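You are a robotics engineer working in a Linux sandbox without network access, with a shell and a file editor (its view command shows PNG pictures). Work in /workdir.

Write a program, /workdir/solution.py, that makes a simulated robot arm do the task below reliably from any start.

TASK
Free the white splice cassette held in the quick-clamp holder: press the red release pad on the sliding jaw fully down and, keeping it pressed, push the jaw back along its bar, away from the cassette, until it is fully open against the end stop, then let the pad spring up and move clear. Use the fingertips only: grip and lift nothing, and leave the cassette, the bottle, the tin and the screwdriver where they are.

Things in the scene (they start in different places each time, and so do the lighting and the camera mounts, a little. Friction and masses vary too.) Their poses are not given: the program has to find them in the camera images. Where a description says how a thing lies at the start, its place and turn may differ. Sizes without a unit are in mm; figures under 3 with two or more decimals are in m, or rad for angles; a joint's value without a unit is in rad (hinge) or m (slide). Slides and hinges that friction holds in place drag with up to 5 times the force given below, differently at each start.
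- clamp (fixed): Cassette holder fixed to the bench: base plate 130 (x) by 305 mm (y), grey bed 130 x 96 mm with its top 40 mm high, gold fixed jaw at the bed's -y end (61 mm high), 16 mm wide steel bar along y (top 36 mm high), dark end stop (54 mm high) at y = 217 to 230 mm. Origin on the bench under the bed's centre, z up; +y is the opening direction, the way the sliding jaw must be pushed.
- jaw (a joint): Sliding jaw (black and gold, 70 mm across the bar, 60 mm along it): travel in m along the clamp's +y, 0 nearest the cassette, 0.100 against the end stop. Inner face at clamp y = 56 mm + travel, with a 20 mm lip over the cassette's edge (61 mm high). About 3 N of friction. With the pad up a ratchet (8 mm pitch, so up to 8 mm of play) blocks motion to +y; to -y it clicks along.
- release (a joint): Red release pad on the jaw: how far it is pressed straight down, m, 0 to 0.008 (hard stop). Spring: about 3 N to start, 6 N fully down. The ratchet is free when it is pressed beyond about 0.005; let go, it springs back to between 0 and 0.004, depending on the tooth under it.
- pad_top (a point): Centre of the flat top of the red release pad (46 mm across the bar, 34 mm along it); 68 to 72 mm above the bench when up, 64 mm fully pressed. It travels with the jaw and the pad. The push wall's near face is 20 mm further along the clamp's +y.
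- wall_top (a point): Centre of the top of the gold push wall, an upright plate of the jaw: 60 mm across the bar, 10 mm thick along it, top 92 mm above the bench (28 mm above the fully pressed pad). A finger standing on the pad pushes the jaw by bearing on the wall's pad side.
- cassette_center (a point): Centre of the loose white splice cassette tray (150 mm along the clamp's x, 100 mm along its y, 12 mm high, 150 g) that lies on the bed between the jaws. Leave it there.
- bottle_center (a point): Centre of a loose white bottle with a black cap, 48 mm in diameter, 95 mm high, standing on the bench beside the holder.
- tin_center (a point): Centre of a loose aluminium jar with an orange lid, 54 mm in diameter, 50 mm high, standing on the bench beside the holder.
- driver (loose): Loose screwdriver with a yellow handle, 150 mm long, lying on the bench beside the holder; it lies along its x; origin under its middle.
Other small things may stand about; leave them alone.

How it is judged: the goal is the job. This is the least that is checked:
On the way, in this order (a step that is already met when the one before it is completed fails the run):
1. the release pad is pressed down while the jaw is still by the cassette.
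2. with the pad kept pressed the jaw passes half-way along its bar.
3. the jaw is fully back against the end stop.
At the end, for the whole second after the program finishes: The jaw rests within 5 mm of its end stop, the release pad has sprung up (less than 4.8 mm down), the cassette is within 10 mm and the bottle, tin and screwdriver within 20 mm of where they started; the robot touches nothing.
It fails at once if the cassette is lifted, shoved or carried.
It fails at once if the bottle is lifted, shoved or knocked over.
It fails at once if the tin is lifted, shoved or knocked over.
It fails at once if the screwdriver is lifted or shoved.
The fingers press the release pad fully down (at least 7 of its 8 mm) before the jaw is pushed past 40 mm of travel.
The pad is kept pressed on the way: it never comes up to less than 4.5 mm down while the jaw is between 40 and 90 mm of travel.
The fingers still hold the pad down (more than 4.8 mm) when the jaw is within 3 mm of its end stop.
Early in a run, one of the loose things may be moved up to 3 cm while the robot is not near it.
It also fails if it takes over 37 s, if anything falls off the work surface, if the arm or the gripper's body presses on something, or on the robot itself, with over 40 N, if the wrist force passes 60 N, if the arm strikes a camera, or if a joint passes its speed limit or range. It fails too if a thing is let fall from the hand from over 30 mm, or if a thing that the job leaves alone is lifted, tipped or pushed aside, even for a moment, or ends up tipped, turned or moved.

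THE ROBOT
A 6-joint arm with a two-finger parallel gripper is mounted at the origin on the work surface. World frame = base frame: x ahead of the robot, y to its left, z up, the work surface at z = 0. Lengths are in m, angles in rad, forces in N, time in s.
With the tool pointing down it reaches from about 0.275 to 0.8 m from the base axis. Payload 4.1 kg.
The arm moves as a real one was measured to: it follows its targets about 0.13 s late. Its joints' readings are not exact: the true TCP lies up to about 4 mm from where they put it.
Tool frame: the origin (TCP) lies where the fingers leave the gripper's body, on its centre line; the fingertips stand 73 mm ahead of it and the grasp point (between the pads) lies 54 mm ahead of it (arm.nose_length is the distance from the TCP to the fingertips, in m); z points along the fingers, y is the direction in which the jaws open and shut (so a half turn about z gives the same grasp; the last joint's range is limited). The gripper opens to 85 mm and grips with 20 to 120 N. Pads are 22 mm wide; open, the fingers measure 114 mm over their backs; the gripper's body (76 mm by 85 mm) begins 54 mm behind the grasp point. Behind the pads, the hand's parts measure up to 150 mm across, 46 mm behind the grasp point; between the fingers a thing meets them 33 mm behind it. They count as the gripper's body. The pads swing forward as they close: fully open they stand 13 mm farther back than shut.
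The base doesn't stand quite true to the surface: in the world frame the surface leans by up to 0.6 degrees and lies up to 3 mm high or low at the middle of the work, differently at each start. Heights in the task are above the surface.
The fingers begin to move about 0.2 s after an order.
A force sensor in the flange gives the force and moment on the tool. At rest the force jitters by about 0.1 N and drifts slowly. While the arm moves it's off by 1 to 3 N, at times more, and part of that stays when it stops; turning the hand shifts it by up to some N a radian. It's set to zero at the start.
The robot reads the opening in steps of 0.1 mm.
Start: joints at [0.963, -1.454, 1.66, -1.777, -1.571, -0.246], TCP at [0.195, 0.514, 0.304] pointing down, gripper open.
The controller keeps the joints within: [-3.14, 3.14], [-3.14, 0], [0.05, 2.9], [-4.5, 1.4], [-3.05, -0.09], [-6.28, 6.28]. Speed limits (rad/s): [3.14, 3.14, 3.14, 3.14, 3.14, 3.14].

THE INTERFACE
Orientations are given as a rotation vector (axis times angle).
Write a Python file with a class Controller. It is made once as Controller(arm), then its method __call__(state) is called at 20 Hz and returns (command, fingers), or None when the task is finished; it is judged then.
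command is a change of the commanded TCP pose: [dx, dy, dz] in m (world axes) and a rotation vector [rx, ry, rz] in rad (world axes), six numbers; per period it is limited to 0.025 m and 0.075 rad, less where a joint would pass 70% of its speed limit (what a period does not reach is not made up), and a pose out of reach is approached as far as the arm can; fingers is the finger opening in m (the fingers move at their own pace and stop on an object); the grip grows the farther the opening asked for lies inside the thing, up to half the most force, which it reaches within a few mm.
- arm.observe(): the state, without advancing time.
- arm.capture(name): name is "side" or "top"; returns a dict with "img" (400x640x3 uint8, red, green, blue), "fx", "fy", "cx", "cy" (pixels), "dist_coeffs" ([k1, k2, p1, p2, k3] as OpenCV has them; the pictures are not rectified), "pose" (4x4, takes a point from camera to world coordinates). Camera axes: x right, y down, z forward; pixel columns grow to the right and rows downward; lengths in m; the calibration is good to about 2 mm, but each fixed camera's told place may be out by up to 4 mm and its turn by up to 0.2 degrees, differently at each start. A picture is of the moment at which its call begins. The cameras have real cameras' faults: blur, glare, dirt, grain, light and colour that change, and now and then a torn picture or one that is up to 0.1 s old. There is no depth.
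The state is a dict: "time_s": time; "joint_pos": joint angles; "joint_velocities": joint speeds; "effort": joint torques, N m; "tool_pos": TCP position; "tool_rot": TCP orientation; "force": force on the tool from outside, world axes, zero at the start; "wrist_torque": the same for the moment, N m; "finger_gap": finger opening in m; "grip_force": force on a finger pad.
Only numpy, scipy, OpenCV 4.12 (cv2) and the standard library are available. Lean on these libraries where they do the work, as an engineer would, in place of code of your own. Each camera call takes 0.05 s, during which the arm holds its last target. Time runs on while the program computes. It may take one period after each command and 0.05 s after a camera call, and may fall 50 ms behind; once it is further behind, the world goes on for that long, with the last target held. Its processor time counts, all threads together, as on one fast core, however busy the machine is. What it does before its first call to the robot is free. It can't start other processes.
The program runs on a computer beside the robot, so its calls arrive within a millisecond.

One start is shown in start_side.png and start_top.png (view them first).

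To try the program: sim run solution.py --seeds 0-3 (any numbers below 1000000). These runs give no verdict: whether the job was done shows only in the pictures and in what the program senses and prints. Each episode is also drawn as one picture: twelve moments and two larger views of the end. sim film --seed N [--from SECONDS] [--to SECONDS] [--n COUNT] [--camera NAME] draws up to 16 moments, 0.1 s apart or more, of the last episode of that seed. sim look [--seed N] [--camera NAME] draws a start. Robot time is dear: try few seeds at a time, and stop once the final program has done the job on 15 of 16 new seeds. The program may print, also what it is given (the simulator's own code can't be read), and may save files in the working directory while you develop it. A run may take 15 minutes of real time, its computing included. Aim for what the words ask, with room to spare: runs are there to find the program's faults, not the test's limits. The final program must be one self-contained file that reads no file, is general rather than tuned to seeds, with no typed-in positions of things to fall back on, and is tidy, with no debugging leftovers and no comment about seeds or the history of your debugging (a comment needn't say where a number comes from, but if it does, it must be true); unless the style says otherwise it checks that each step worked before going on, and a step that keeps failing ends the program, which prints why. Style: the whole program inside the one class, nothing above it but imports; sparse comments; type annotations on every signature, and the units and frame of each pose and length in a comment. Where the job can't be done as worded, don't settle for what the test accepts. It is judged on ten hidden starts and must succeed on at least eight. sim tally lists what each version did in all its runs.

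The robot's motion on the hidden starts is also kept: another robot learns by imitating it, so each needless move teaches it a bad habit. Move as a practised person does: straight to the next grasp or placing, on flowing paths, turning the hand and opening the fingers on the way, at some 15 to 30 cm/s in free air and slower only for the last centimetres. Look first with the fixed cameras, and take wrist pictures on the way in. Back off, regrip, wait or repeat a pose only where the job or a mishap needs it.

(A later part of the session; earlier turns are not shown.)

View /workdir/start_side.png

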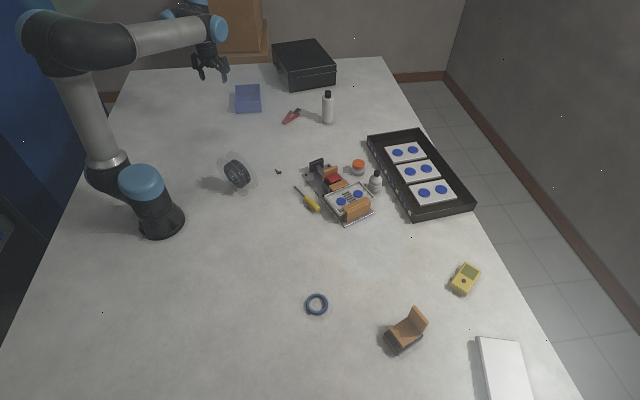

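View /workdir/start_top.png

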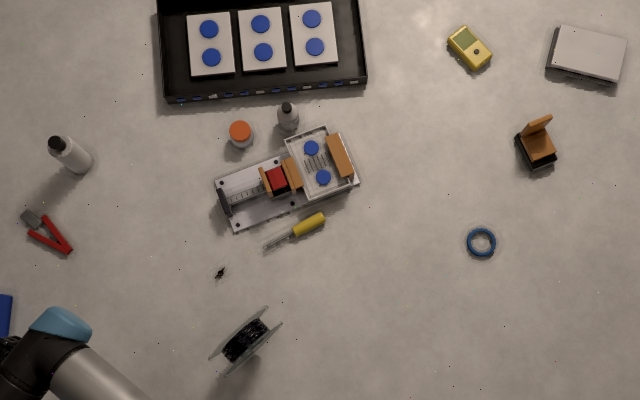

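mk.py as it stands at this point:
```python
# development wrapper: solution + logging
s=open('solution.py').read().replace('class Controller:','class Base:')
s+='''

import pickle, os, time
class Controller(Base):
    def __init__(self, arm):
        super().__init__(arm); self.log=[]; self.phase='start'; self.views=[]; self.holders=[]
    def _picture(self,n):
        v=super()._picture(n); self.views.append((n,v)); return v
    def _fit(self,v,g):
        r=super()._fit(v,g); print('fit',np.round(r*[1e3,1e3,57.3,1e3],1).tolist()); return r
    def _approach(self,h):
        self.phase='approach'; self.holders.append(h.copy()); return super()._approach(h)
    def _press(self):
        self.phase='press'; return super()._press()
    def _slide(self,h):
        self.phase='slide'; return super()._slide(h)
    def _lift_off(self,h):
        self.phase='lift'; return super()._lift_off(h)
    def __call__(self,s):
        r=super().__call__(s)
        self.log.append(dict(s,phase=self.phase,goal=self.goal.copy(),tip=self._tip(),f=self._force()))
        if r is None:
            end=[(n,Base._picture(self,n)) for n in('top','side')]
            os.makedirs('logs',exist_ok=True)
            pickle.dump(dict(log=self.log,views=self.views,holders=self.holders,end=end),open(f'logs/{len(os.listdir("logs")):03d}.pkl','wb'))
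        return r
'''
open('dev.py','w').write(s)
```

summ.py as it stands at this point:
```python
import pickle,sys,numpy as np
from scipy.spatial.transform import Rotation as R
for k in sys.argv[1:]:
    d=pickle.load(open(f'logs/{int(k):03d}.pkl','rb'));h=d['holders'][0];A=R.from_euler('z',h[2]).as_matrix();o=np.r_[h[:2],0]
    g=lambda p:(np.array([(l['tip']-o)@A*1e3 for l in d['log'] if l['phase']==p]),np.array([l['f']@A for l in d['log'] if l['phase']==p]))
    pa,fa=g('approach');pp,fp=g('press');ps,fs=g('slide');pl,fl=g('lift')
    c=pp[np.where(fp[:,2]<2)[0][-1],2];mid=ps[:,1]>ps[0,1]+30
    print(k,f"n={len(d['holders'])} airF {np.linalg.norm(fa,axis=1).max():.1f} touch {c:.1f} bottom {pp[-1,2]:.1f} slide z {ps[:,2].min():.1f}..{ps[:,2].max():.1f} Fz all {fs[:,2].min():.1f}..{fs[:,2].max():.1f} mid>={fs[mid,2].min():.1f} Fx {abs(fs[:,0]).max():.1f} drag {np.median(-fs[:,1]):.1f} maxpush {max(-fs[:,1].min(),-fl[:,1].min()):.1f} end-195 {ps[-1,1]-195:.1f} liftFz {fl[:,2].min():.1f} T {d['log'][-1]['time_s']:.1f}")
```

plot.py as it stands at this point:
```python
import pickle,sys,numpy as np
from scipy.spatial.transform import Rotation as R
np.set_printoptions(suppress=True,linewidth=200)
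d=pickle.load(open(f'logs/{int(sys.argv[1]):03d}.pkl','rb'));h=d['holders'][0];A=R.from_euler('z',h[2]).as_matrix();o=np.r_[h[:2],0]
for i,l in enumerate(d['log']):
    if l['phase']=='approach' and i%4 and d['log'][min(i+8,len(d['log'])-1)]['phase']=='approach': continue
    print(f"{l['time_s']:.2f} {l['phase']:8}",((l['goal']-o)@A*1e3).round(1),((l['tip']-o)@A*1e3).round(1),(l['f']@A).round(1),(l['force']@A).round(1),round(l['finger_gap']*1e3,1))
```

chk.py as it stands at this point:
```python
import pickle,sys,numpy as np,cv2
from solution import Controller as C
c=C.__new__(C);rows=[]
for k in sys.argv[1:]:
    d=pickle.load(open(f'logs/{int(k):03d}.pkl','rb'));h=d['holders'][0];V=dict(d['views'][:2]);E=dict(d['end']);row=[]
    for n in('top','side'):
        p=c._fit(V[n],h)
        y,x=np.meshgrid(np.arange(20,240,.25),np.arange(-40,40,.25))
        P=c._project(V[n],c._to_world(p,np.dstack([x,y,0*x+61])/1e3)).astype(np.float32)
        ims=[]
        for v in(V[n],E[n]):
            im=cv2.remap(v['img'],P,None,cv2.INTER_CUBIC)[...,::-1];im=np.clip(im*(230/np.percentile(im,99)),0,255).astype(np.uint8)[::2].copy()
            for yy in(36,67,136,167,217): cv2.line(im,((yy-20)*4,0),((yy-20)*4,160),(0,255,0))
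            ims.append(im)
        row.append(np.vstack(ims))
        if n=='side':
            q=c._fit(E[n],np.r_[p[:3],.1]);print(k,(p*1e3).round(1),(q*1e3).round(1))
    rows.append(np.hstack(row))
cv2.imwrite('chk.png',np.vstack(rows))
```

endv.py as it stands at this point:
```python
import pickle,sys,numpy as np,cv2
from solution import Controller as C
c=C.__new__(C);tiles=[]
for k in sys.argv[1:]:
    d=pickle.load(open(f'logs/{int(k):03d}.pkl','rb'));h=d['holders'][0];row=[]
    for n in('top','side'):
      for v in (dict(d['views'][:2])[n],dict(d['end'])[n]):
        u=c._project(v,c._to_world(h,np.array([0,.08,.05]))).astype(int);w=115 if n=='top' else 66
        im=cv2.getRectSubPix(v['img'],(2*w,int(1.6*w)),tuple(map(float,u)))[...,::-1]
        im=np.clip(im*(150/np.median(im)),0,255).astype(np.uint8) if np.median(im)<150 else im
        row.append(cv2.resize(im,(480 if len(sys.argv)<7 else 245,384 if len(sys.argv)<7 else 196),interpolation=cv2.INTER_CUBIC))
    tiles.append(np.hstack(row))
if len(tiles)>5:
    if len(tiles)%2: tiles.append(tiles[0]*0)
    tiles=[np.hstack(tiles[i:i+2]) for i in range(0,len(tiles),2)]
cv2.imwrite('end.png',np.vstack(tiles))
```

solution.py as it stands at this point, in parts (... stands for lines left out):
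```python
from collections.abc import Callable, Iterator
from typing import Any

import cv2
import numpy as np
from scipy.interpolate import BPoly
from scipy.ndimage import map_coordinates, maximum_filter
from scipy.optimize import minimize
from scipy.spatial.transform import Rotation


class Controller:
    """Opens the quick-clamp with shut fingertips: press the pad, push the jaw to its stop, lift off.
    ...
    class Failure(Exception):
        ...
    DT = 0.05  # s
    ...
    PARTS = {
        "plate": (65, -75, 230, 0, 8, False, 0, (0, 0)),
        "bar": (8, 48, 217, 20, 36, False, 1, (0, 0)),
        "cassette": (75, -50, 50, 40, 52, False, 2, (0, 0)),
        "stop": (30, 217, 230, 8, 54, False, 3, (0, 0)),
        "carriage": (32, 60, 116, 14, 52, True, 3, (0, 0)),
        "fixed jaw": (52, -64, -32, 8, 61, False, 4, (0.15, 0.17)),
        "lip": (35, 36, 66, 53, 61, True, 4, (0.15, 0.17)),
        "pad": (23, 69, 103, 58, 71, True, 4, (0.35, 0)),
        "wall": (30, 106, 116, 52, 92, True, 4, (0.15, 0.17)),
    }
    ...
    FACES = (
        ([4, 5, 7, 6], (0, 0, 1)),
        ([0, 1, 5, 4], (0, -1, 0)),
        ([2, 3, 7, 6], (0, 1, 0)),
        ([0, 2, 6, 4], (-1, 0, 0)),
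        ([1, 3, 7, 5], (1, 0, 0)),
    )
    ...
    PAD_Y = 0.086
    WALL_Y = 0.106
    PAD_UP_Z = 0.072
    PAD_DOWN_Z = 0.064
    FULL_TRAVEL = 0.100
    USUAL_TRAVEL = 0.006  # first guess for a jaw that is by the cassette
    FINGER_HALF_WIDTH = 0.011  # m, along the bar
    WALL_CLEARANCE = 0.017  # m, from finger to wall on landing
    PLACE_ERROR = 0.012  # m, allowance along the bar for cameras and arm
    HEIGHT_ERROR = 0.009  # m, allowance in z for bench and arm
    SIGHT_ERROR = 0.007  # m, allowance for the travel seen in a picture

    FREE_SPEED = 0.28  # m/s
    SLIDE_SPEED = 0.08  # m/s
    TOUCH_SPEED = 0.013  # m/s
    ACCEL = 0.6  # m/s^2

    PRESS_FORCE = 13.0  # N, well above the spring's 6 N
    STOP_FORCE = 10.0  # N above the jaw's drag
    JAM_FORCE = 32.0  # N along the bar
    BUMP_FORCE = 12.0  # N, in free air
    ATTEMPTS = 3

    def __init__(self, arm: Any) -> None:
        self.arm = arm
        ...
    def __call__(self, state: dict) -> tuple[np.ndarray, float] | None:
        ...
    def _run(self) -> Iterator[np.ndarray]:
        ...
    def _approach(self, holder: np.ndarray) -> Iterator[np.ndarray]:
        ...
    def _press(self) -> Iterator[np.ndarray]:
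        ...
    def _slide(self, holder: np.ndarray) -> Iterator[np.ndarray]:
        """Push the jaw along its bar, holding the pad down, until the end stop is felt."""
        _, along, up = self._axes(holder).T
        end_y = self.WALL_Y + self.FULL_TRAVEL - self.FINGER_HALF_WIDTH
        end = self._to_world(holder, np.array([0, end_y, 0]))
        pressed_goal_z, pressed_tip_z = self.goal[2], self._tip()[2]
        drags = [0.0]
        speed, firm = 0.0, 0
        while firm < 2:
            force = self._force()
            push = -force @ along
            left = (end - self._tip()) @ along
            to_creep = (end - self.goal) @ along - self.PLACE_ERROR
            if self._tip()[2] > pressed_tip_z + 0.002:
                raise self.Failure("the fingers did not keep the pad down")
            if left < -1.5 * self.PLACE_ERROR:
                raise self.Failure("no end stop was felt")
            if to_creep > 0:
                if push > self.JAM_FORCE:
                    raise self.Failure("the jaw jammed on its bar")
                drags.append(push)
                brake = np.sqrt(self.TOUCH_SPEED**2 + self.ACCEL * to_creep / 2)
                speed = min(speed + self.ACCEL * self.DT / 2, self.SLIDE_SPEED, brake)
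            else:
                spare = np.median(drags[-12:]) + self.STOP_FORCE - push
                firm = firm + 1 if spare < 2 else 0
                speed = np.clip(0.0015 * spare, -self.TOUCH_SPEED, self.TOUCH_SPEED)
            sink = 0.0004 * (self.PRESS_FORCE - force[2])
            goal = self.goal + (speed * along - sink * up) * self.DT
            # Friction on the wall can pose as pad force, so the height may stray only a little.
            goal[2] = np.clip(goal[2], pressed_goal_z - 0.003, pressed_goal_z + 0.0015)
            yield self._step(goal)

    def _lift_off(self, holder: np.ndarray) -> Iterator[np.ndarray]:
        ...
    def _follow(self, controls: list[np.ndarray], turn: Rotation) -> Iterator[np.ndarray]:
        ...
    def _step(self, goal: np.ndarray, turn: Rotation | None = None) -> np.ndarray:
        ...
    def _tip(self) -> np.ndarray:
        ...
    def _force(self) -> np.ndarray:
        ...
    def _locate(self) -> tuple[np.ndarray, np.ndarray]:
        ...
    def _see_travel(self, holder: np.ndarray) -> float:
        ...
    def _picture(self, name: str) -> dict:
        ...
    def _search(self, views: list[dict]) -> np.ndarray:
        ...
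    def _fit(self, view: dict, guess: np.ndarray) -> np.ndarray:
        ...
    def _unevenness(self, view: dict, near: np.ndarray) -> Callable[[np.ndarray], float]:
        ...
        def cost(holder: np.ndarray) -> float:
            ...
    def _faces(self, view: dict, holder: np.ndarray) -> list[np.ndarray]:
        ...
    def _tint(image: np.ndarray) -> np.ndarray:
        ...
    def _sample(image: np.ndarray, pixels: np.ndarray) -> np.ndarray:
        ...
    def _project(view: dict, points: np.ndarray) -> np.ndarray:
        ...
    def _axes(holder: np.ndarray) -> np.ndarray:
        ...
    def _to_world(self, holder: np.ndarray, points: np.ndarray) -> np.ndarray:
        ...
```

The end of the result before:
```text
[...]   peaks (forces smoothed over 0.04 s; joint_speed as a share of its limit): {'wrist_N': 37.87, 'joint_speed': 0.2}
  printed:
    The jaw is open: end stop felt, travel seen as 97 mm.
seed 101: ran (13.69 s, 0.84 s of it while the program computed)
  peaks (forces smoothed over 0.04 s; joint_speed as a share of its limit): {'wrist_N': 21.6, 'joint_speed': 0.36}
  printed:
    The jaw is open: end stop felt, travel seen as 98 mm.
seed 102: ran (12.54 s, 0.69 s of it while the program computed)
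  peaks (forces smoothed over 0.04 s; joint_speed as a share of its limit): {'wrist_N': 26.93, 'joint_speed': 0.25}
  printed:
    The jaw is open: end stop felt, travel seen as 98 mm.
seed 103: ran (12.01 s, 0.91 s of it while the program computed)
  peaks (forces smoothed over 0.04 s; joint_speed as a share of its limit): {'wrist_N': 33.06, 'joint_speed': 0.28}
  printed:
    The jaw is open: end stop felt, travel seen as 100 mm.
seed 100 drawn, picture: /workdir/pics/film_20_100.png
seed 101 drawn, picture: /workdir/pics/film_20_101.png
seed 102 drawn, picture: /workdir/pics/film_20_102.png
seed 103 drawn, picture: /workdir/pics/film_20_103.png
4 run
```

```bash
cd /workdir; sed -i 's/import map_coordinates, maximum_filter/import maximum_filter/' solution.py; python3 mk.py; sim run dev.py --seeds 101-101; python3 summ.py 4; python3 plot.py 4 | awk '$2!="approach" || NR<4' | cut -c1-90 | awk 'NR%2==1'; python3 chk.py 4; python3 endv.py 4
```

View /workdir/end.png

```text
seed 101: ran (13.45 s, 0.35 s of it while the program computed)
  peaks (forces smoothed over 0.04 s; joint_speed as a share of its limit): {'wrist_N': 21.52, 'joint_speed': 0.36}
  printed:
    fit [622.8, -147.3, 23.4, 4.7]
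    fit [621.2, -153.7, 23.8, 4.8]
    The jaw is open: end stop felt, travel seen as 98 mm.
seed 101 drawn, picture: /workdir/pics/film_21_101.png
1 run
4 n=1 airF 1.5 touch 70.0 bottom 63.3 slide z 62.0..63.3 Fz all 8.0..19.4 mid>=9.4 Fx 6.2 drag 13.2 maxpush 19.9 end-195 4.5 liftFz -4.6 T 11.6
0.00 approach [-125.1  778.9  231.3] [-125.4  780.4  231.3] [0. 0. 0.] [0. 0. 0.] 85.4
0.99 approach [-113.5  713.9  231.3] [-120.2  751.9  231.3] [ 0.2  0.3 -0.3] [-0.   1.4 -0
4.19 press    [ 0.  82.8 79.7] [-0.  82.8 82.1] [ 0.2 -0.2  0.3] [-2.4 -0.8  0.3] 0.0
4.29 press    [ 0.  82.8 78.4] [-0.  82.8 80.6] [ 0.2 -0.3  0.3] [-2.4 -0.9  0.3] 0.0
4.39 press    [ 0.  82.8 77.2] [ 0.  82.8 79.3] [ 0.2 -0.   0.9] [-2.3 -0.6  1. ] 0.0
4.49 press    [ 0.  82.8 75.9] [-0.  82.8 78.1] [ 0.1 -0.2 -0. ] [-2.5 -0.8  0. ] 0.0
4.59 press    [ 0.  82.8 74.7] [ 0.  82.8 76.9] [0.3 0.  0.4] [-2.3 -0.5  0.4] 0.0
4.69 press    [ 0.  82.8 73.4] [-0.  82.8 75.6] [ 0.3 -0.4  0.5] [-2.3 -1.   0.6] 0.0
4.79 press    [ 0.  82.8 72.2] [ 0.  82.8 74.3] [ 0.3 -0.4  0.6] [-2.3 -0.9  0.7] 0.0
4.89 press    [ 0.  82.8 71. ] [ 0.  82.8 73.1] [ 0.3 -0.3  0.5] [-2.3 -0.9  0.6] 0.0
4.99 press    [ 0.  82.8 69.7] [ 0.  82.8 71.9] [ 0.2 -0.1  0.3] [-2.3 -0.7  0.4] 0.0
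5.09 press    [ 0.  82.8 68.4] [ 0.  82.8 70.6] [ 0.2 -0.2  0.7] [-2.3 -0.8  0.7] 0.0
5.19 press    [ 0.  82.8 67.3] [ 0.  82.7 69.4] [-0.4 -0.4  3.6] [-3.  -1.   3.6] -0.0
5.29 press    [ 0.  82.8 66.5] [ 0.1 82.7 68.3] [-0.6 -0.   4.2] [-3.2 -0.6  4.3] -0.0
5.39 press    [ 0.  82.8 65.6] [ 0.1 82.7 67.4] [-1.2 -0.1  4.7] [-3.7 -0.7  4.8] -0.0
5.49 press    [ 0.  82.8 64.8] [ 0.1 82.7 66.5] [-1.2  0.1  4.7] [-3.8 -0.5  4.8] -0.0
5.59 press    [ 0.  82.8 64. ] [ 0.1 82.6 65.7] [-1.3  0.3  5.2] [-3.9 -0.3  5.3] -0.0
5.69 press    [ 0.  82.8 63.2] [ 0.1 82.7 64.9] [-1.1  0.7  5.5] [-3.7  0.1  5.6] -0.0
5.79 press    [ 0.  82.8 62.5] [ 0.1 82.7 64.1] [-1.5  0.7  5.7] [-4.1  0.1  5.8] -0.0
5.89 press    [ 0.  82.8 62. ] [ 0.1 82.6 63.4] [-2.2  1.9 10.5] [-4.8  1.3 10.6] -0.0
5.99 press    [ 0.  82.8 62. ] [ 0.3 82.6 63.3] [-5.4  5.  17.9] [-8.   4.4 18. ] -0.0
6.09 slide    [-0.  85.  62.3] [ 0.3 82.6 63.2] [-6.2  5.2 19.4] [-8.8  4.6 19.5] -0.0
6.19 slide    [ 0.  90.3 62.4] [ 0.3 83.1 63.3] [-3.9 -3.5 12. ] [-6.5 -4.  12.1] -0.0
6.29 slide    [ 0.  98.  62.2] [ 0.2 85.7 63.3] [-1.6 -7.9  8. ] [-4.2 -8.5  8. ] -0.0
6.39 slide    [  0. 106.  62.] [ 0.2 91.6 63.2] [-2.  -7.6  8.8] [-4.6 -8.2  8.8] -0.0
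6.49 slide    [ -0.  114.   61.8] [ 0.2 99.  63.1] [-2.9 -8.2  9.2] [-5.5 -8.8  9.2] -0.0
6.59 slide    [ -0.  122.   61.7] [  0.2 106.9  63. ] [-3.3 -8.  10.5] [-5.9 -8.6 10.5] -0
6.69 slide    [ -0.  130.   61.6] [  0.2 114.9  62.9] [-3.4 -7.4 11.8] [-6.  -8.  11.9] -0
6.79 slide    [ -0.  138.   61.6] [  0.2 122.9  62.8] [-3.7 -7.6 11.7] [-6.2 -8.2 11.8] -0
6.89 slide    [ -0.  146.   61.6] [  0.2 130.8  62.8] [-4.  -7.6 12. ] [-6.6 -8.2 12.1] -0
6.99 slide    [ -0.  154.   61.5] [  0.2 138.9  62.7] [-4.2 -7.4 11.6] [-6.8 -8.  11.6] -0
7.09 slide    [ -0.  162.   61.5] [  0.2 146.9  62.7] [-4.  -7.6 11.6] [-6.6 -8.2 11.7] -0
7.19 slide    [ -0.  169.7  61.4] [  0.2 154.9  62.6] [-4.8 -7.7 12.1] [-7.3 -8.3 12.2] -0
7.29 slide    [ -0.  175.7  61.4] [  0.2 162.8  62.5] [-4.5 -6.8 11.9] [-7.1 -7.4 11.9] -0
7.39 slide    [ -0.  180.2  61.3] [  0.2 169.8  62.5] [-5.4 -7.2 11.9] [-8.  -7.8 12. ] -0
7.49 slide    [ -0.  182.9  61.3] [  0.3 175.4  62.4] [-4.6 -7.3 11.3] [-7.2 -7.9 11.4] -0
7.59 slide    [ -0.  184.1  61.2] [  0.3 179.2  62.5] [ -2.3 -10.4  10.3] [ -4.9 -11.   10
7.69 slide    [ -0.  185.2  61.1] [  0.5 181.4  62.4] [ -0.7 -10.3   9.4] [ -3.3 -10.9   9
7.79 slide    [  0.  186.1  61. ] [  0.5 182.7  62.4] [ -0.6 -11.4  10.6] [ -3.2 -12.   10
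7.89 slide    [ -0.  187.   60.9] [  0.6 183.7  62.4] [ -0.3 -12.   11.3] [ -2.9 -12.6  11
7.99 slide    [ -0.  187.8  60.8] [  0.6 184.5  62.3] [ -0.6 -12.   11.7] [ -3.1 -12.6  11
8.09 slide    [  0.  188.5  60.8] [  0.6 185.3  62.3] [ -0.5 -12.5  11.9] [ -3.1 -13.1  12
8.19 slide    [  0.  189.2  60.8] [  0.7 186.   62.3] [ -0.5 -13.2  12.2] [ -3.1 -13.8  12
8.29 slide    [ -0.  189.8  60.7] [  0.7 186.7  62.2] [ -0.6 -13.1  12.5] [ -3.2 -13.7  12
8.39 slide    [ -0.  190.4  60.7] [  0.7 187.4  62.2] [  0.2 -13.3  12. ] [ -2.4 -13.9  12
8.49 slide    [ -0.  191.   60.7] [  0.7 188.   62.2] [ -0.1 -13.6  12. ] [ -2.6 -14.2  12
8.59 slide    [ -0.  191.6  60.7] [  0.7 188.6  62.2] [ -0.1 -13.4  12.8] [ -2.7 -14.   12
8.69 slide    [ -0.  192.2  60.6] [  0.7 189.2  62.2] [ -0.3 -13.7  12.5] [ -2.9 -14.2  12
8.79 slide    [ -0.  192.7  60.6] [  0.7 189.7  62.2] [ -0.3 -13.9  12.5] [ -2.9 -14.5  12
8.89 slide    [ -0.  193.4  60.6] [  0.7 190.3  62.2] [ -0.2 -13.3  12.7] [ -2.7 -13.9  12
8.99 slide    [ -0.  193.9  60.6] [  0.7 190.9  62.2] [  0.1 -13.5  13.1] [ -2.4 -14.1  13
9.09 slide    [ -0.  194.5  60.6] [  0.7 191.4  62.2] [ -0.1 -13.6  12.8] [ -2.7 -14.1  12
9.19 slide    [ -0.  195.1  60.6] [  0.7 192.   62.1] [ -0.1 -13.5  13. ] [ -2.6 -14.1  13
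9.29 slide    [ -0.  195.6  60.6] [  0.7 192.6  62.1] [ -0.1 -13.5  12.3] [ -2.7 -14.1  12
9.39 slide    [ -0.  196.2  60.5] [  0.8 193.2  62.1] [  0.1 -13.4  12.4] [ -2.5 -13.9  12
9.49 slide    [ -0.  196.8  60.5] [  0.8 193.8  62.1] [ -0.1 -13.5  12.6] [ -2.6 -14.1  12
9.59 slide    [  0.  197.4  60.5] [  0.8 194.3  62.1] [ -0.1 -13.9  12.6] [ -2.7 -14.5  12
9.69 slide    [  0.  197.9  60.5] [  0.8 194.9  62.1] [ -0.1 -13.6  13. ] [ -2.7 -14.2  13
9.79 slide    [  0.  198.5  60.5] [  0.8 195.4  62.1] [ -0.4 -13.8  13.3] [ -3.  -14.4  13
9.89 slide    [  0.  199.1  60.5] [  0.8 196.   62.1] [ -0.2 -13.4  13.1] [ -2.8 -14.   13
9.99 slide    [  0.  199.6  60.5] [  0.8 196.6  62. ] [  0.  -13.9  12.8] [ -2.6 -14.5  12
10.09 slide    [  0.  200.2  60.5] [  0.8 197.2  62.1] [ -0.2 -13.6  12.8] [ -2.8 -14.1  1
10.19 slide    [  0.  200.7  60.5] [  0.8 197.7  62. ] [ -0.1 -13.6  13. ] [ -2.7 -14.2  1
10.29 slide    [  0.  201.3  60.5] [  0.8 198.3  62. ] [  0.2 -13.3  12.8] [ -2.4 -13.9  1
10.39 slide    [  0.  201.9  60.5] [  0.8 198.9  62. ] [ -0.  -13.6  12.9] [ -2.6 -14.1  1
10.49 slide    [  0.  202.3  60.5] [  0.8 199.4  62. ] [  0.2 -14.8  12.2] [ -2.4 -15.4  1
10.59 slide    [  0.  202.2  60.3] [  0.8 199.5  62. ] [  1.3 -19.3   9.8] [ -1.3 -19.9   
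10.69 lift     [ -0.  200.1  64.3] [  0.7 199.5  62. ] [  1.1 -19.4   9.7] [ -1.4 -20.    
10.79 lift     [  0.  198.2  74.6] [  0.5 199.3  62.8] [  5.6 -15.1  -4.6] [  3.  -15.7  -
10.89 lift     [  0.  196.7  91. ] [  0.3 198.9  68.4] [ 0.1 -0.3 -0.8] [-2.5 -0.9 -0.7] 0
10.99 lift     [  0.  195.8 107.7] [ -0.1 197.8  79.8] [ 0.5 -0.3 -1.5] [-2.1 -0.9 -1.4] 0
11.09 lift     [  0.  195.5 121.4] [  0.1 196.5  95.8] [ 0.1 -1.2 -0. ] [-2.5 -1.8  0.1] 0
11.19 lift     [  0.  195.3 132.4] [  0.2 195.7 111.2] [-0.9 -0.1  0.7] [-3.4 -0.7  0.8] 0
11.29 lift     [  0.  195.2 140.6] [  0.2 195.3 124.1] [-1.5 -0.2 -0.3] [-4.  -0.8 -0.3] 0
11.39 lift     [  0.  195.2 146.1] [  0.1 195.2 134.3] [-0.2  0.   1.1] [-2.8 -0.6  1.2] 0
11.49 lift     [  0.  195.2 149.1] [  0.1 195.2 141.7] [-0.1 -0.   0.5] [-2.6 -0.6  0.6] 0
11.59 lift     [  0.  195.2 150.3] [  0.1 195.1 146.5] [-0.  -0.3 -0.2] [-2.6 -0.9 -0.1] 0
4 [ 621.2 -154.5  411.7    5.3] [ 620.8 -152.1  415.3   95.4]
```

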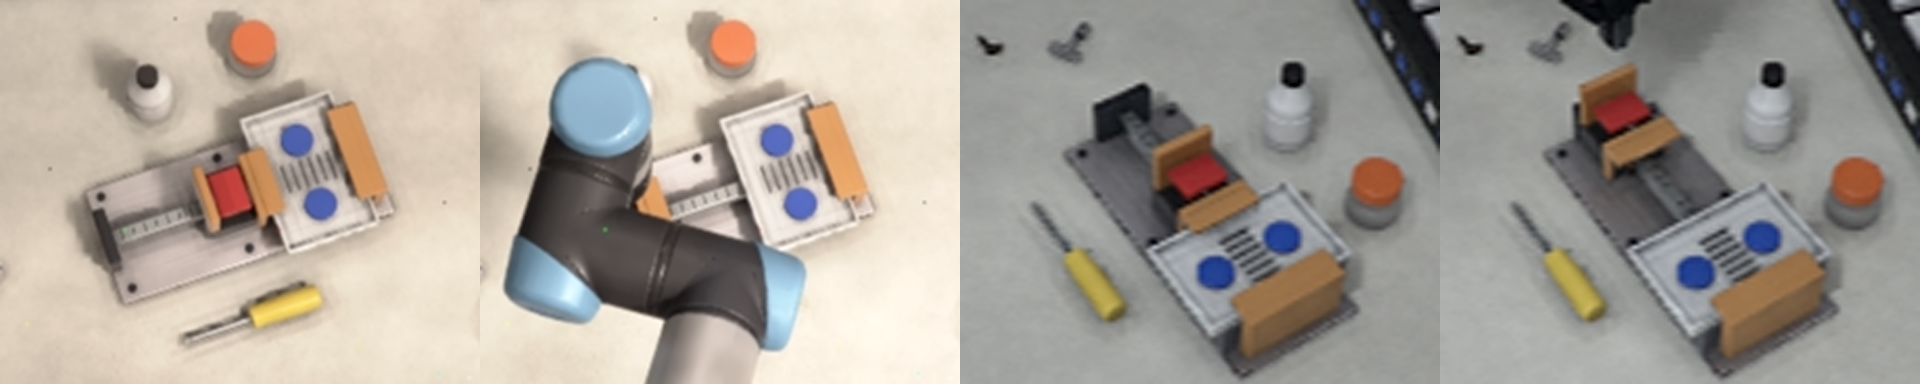

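```bash
cd /workdir; python3 - <<'E'
s=open('solution.py').read()
def rep(a,b):
    global s
    assert s.count(a)==1,a
    s=s.replace(a,b)
rep('''                spare = np.median(drags[-12:]) + self.STOP_FORCE - push
                firm = firm + 1 if spare < 2 else 0
                speed = np.clip(0.0015 * spare, -self.TOUCH_SPEED, self.TOUCH_SPEED)
''','''                firm = firm + 1 if push > np.median(drags[-12:]) + self.STOP_FORCE else 0
                speed = 0.0 if firm else self.TOUCH_SPEED
''')
rep("STOP_FORCE = 10.0","STOP_FORCE = 8.0")
rep("pressed_tip_z + 0.002","pressed_tip_z + 0.003")
rep("pressed_goal_z + 0.0015","pressed_goal_z + 0.002")
open('solution.py','w').write(s)
E
python3 -m pyflakes solution.py 2>/dev/null; sim run solution.py --seeds 200-207 | grep -v -e drawn -e printed
```

```text
seed 200: ran (11.29 s, 0.54 s of it while the program computed)
  peaks (forces smoothed over 0.04 s; joint_speed as a share of its limit): {'wrist_N': 30.04, 'joint_speed': 0.25}
    The jaw is open: end stop felt, travel seen as 99 mm.
seed 201: ran (11.27 s, 0.52 s of it while the program computed)
  peaks (forces smoothed over 0.04 s; joint_speed as a share of its limit): {'wrist_N': 36.45, 'joint_speed': 0.24}
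    The jaw is open: end stop felt, travel seen as 98 mm.
seed 202: ran (10.44 s, 0.64 s of it while the program computed)
  peaks (forces smoothed over 0.04 s; joint_speed as a share of its limit): {'wrist_N': 25.22, 'joint_speed': 0.33}
    The jaw is open: end stop felt, travel seen as 99 mm.
seed 203: ran (10.77 s, 0.67 s of it while the program computed)
  peaks (forces smoothed over 0.04 s; joint_speed as a share of its limit): {'wrist_N': 40.71, 'joint_speed': 0.19}
    The jaw is open: end stop felt, travel seen as 98 mm.
seed 204: ran (11.04 s, 0.29 s of it while the program computed)
  peaks (forces smoothed over 0.04 s; joint_speed as a share of its limit): {'wrist_N': 35.6, 'joint_speed': 0.23}
    The jaw is open: end stop felt, travel seen as 102 mm.
seed 205: ran (11.06 s, 0.36 s of it while the program computed)
  peaks (forces smoothed over 0.04 s; joint_speed as a share of its limit): {'wrist_N': 28.59, 'joint_speed': 0.22}
    The jaw is open: end stop felt, travel seen as 99 mm.
seed 206: ran (11.87 s, 0.72 s of it while the program computed)
  peaks (forces smoothed over 0.04 s; joint_speed as a share of its limit): {'wrist_N': 29.32, 'joint_speed': 0.31}
    The jaw is open: end stop felt, travel seen as 99 mm.
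seed 207: ran (10.97 s, 0.62 s of it while the program computed)
  peaks (forces smoothed over 0.04 s; joint_speed as a share of its limit): {'wrist_N': 35.09, 'joint_speed': 0.28}
    The jaw is open: end stop felt, travel seen as 99 mm.
8 run
```

```bash
cd /workdir; sim run solution.py --seeds 208-215 | grep -v -e drawn -e printed; sim tally
python3 - <<'E'
import cv2,glob,numpy as np
for a,name in((200,'a'),(208,'b')):
    T=[]
    for s in range(a,a+8):
        im=cv2.imread(sorted(glob.glob(f'pics/film_*_{s}.png'))[-1])
        st=cv2.resize(im[65:165,95:215],(456,380),interpolation=cv2.INTER_CUBIC)
        en=cv2.resize(im[675+130:675+330,600+190:600+430],(456,380),interpolation=cv2.INTER_CUBIC)
        t=np.hstack([st,en]);cv2.putText(t,str(s),(5,25),0,.8,(0,255,255),2);T.append(t)
    cv2.imwrite(f'fin_{name}.png',np.vstack([np.hstack(T[i:i+2]) for i in range(0,8,2)]))
E
```

View /workdir/fin_a.png

View /workdir/fin_b.png

```text
seed 208: ran (12.28 s, 0.93 s of it while the program computed)
  peaks (forces smoothed over 0.04 s; joint_speed as a share of its limit): {'wrist_N': 32.11, 'joint_speed': 0.26}
    The jaw is open: end stop felt, travel seen as 99 mm.
seed 209: ran (11.73 s, 0.78 s of it while the program computed)
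  peaks (forces smoothed over 0.04 s; joint_speed as a share of its limit): {'wrist_N': 34.36, 'joint_speed': 0.24}
    The jaw is open: end stop felt, travel seen as 100 mm.
seed 210: ran (11.95 s, 0.8 s of it while the program computed)
  peaks (forces smoothed over 0.04 s; joint_speed as a share of its limit): {'wrist_N': 33.71, 'joint_speed': 0.27}
    The jaw is open: end stop felt, travel seen as 99 mm.
seed 211: ran (11.77 s, 0.37 s of it while the program computed)
  peaks (forces smoothed over 0.04 s; joint_speed as a share of its limit): {'wrist_N': 30.57, 'joint_speed': 0.34}
    The jaw is open: end stop felt, travel seen as 101 mm.
seed 212: ran (11.7 s, 0.45 s of it while the program computed)
  peaks (forces smoothed over 0.04 s; joint_speed as a share of its limit): {'wrist_N': 25.78, 'joint_speed': 0.28}
    The jaw is open: end stop felt, travel seen as 98 mm.
seed 213: ran (11.37 s, 0.82 s of it while the program computed)
  peaks (forces smoothed over 0.04 s; joint_speed as a share of its limit): {'wrist_N': 34.67, 'joint_speed': 0.34}
    The jaw is open: end stop felt, travel seen as 99 mm.
seed 214: ran (10.58 s, 0.38 s of it while the program computed)
  peaks (forces smoothed over 0.04 s; joint_speed as a share of its limit): {'wrist_N': 35.82, 'joint_speed': 0.46}
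    The jaw is open: end stop felt, travel seen as 101 mm.
seed 215: ran (11.94 s, 0.79 s of it while the program computed)
  peaks (forces smoothed over 0.04 s; joint_speed as a share of its limit): {'wrist_N': 35.25, 'joint_speed': 0.34}
    The jaw is open: end stop felt, travel seen as 99 mm.
8 run
version 1, grab.py: 12 runs, on seeds 0-11; peak wrist force 0 N, highest fall 0 mm, largest shift of a thing to be left alone 0 mm
version 2, dev.py: 1 runs, on seeds 1; peak wrist force 30 N, highest fall 0 mm, largest shift of a thing to be left alone 0 mm
version 3, dev.py: 3 runs, on seeds 8,10-11; peak wrist force 35 N, highest fall 0 mm, largest shift of a thing to be left alone 0 mm
version 4, solution.py: 4 runs, on seeds 100-103; peak wrist force 38 N, highest fall 0 mm, largest shift of a thing to be left alone 0 mm
version 5, dev.py: 1 runs, on seeds 101; peak wrist force 22 N, highest fall 0 mm, largest shift of a thing to be left alone 0 mm
version 6, solution.py as it stands: 16 runs, on seeds 200-215; peak wrist force 41 N, highest fall 0 mm, largest shift of a thing to be left alone 0 mm
```

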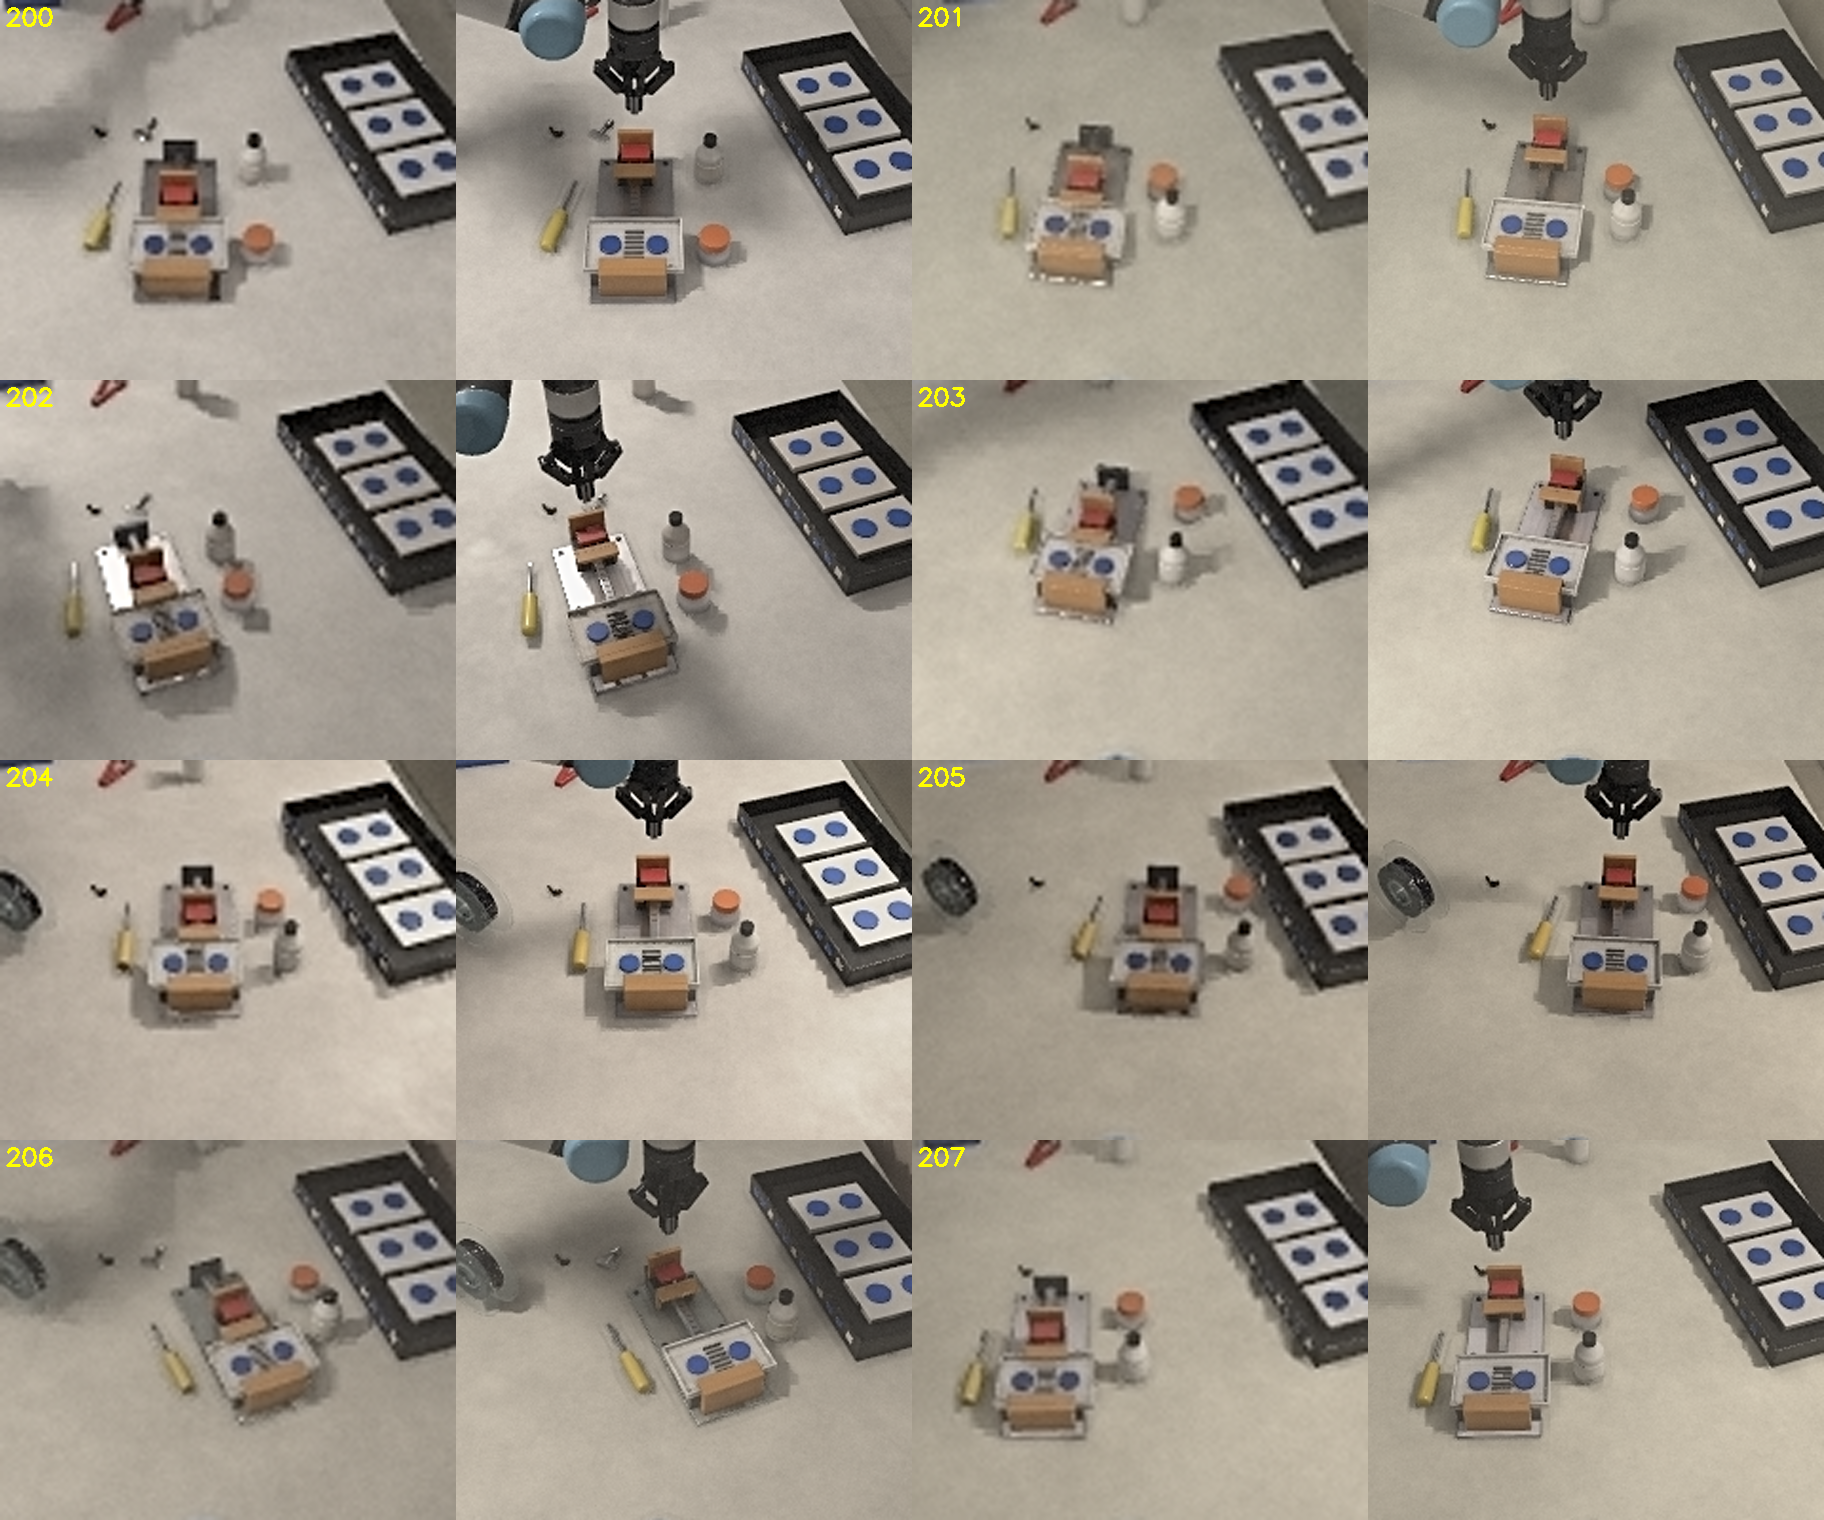

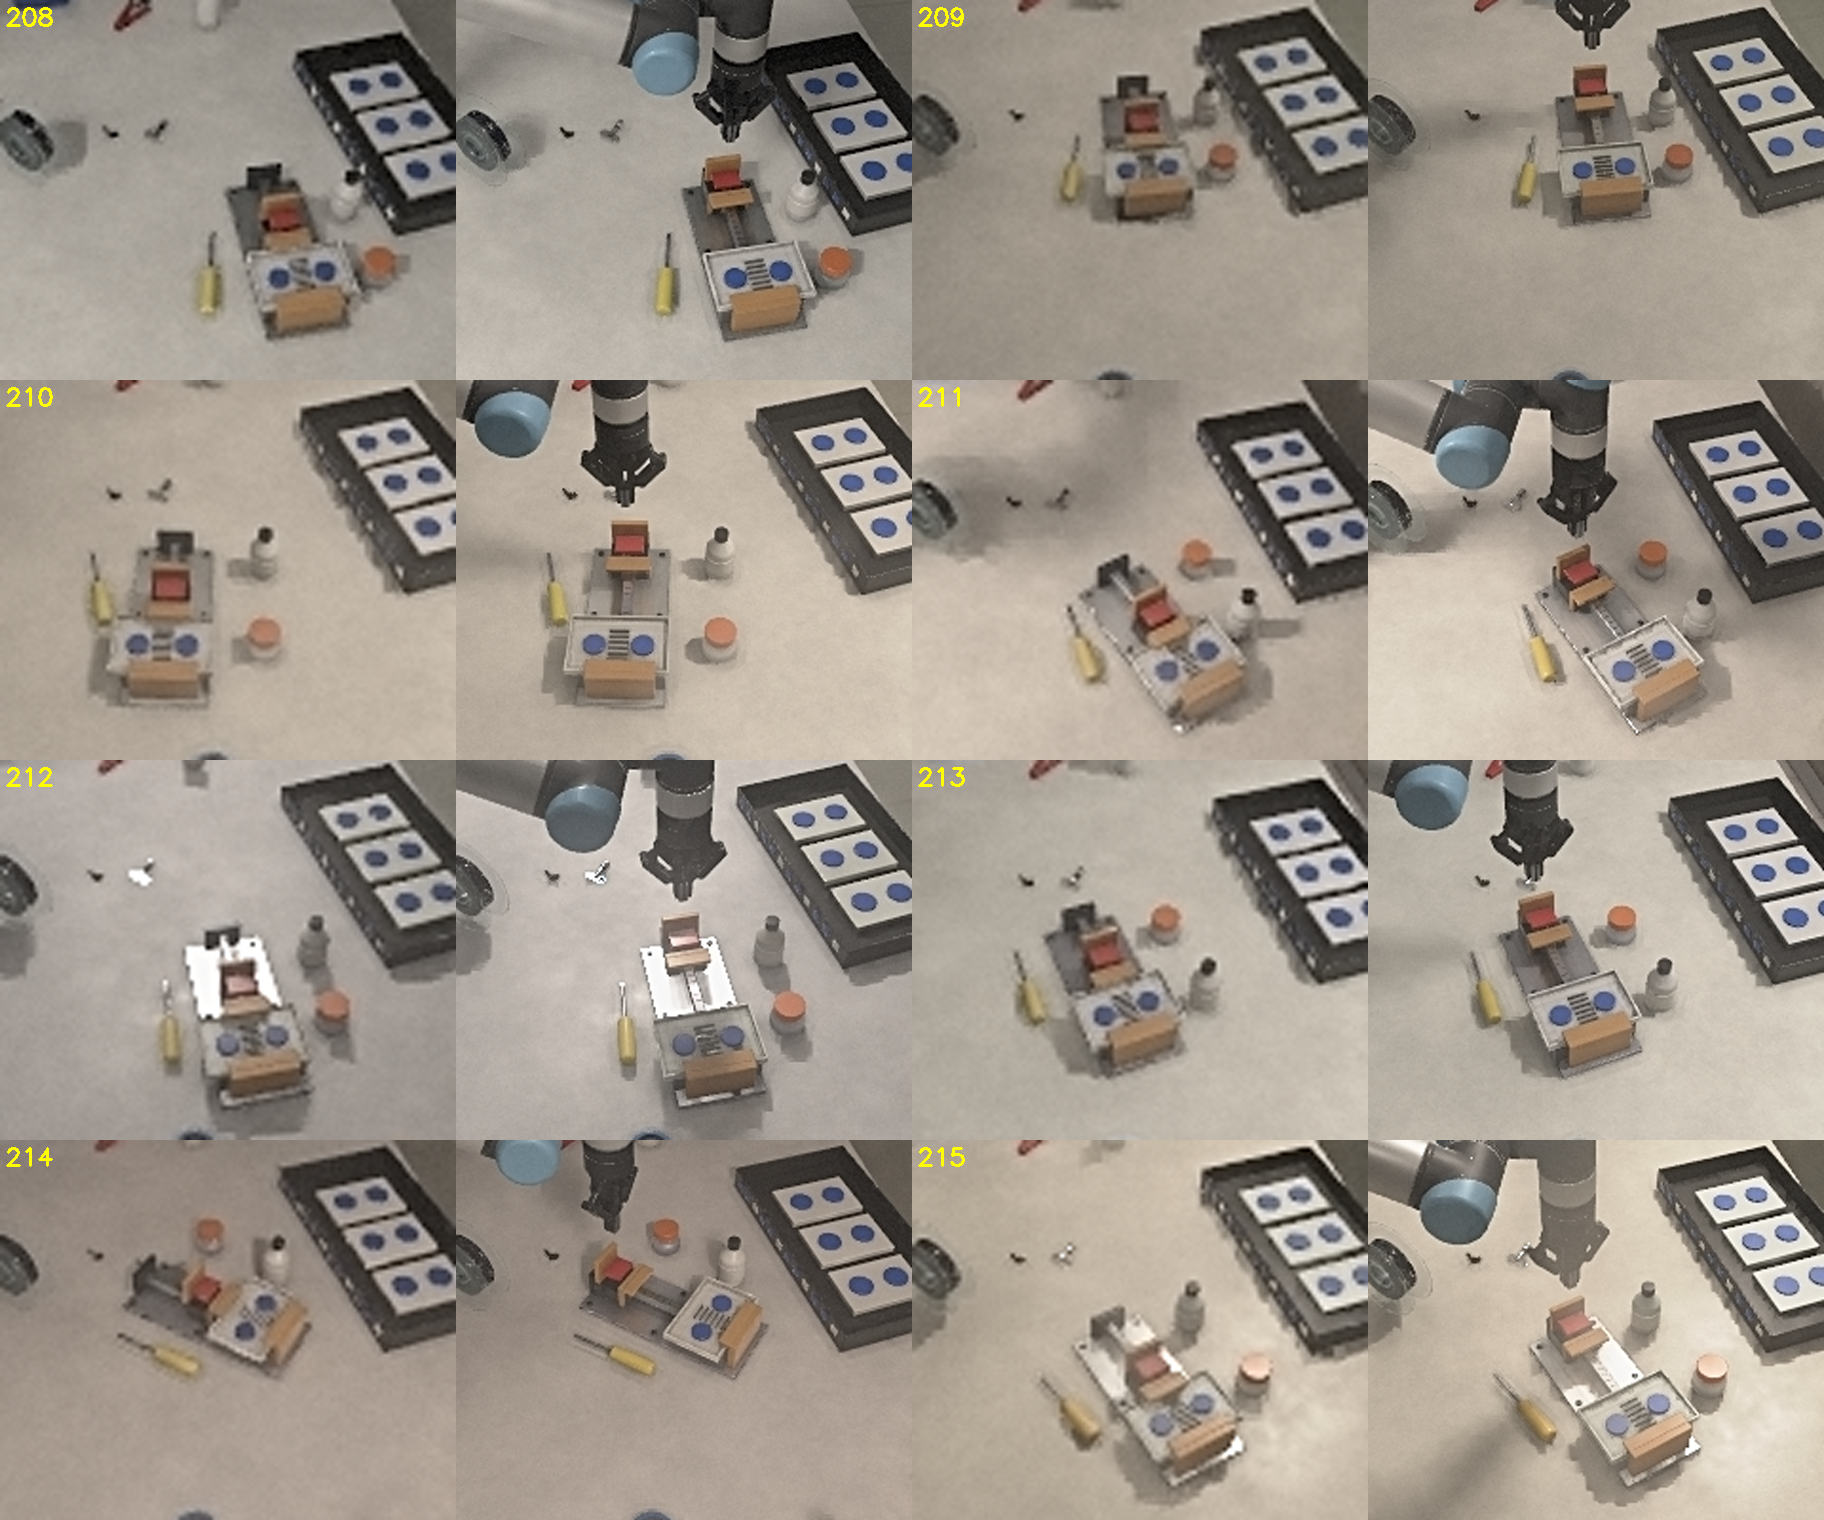

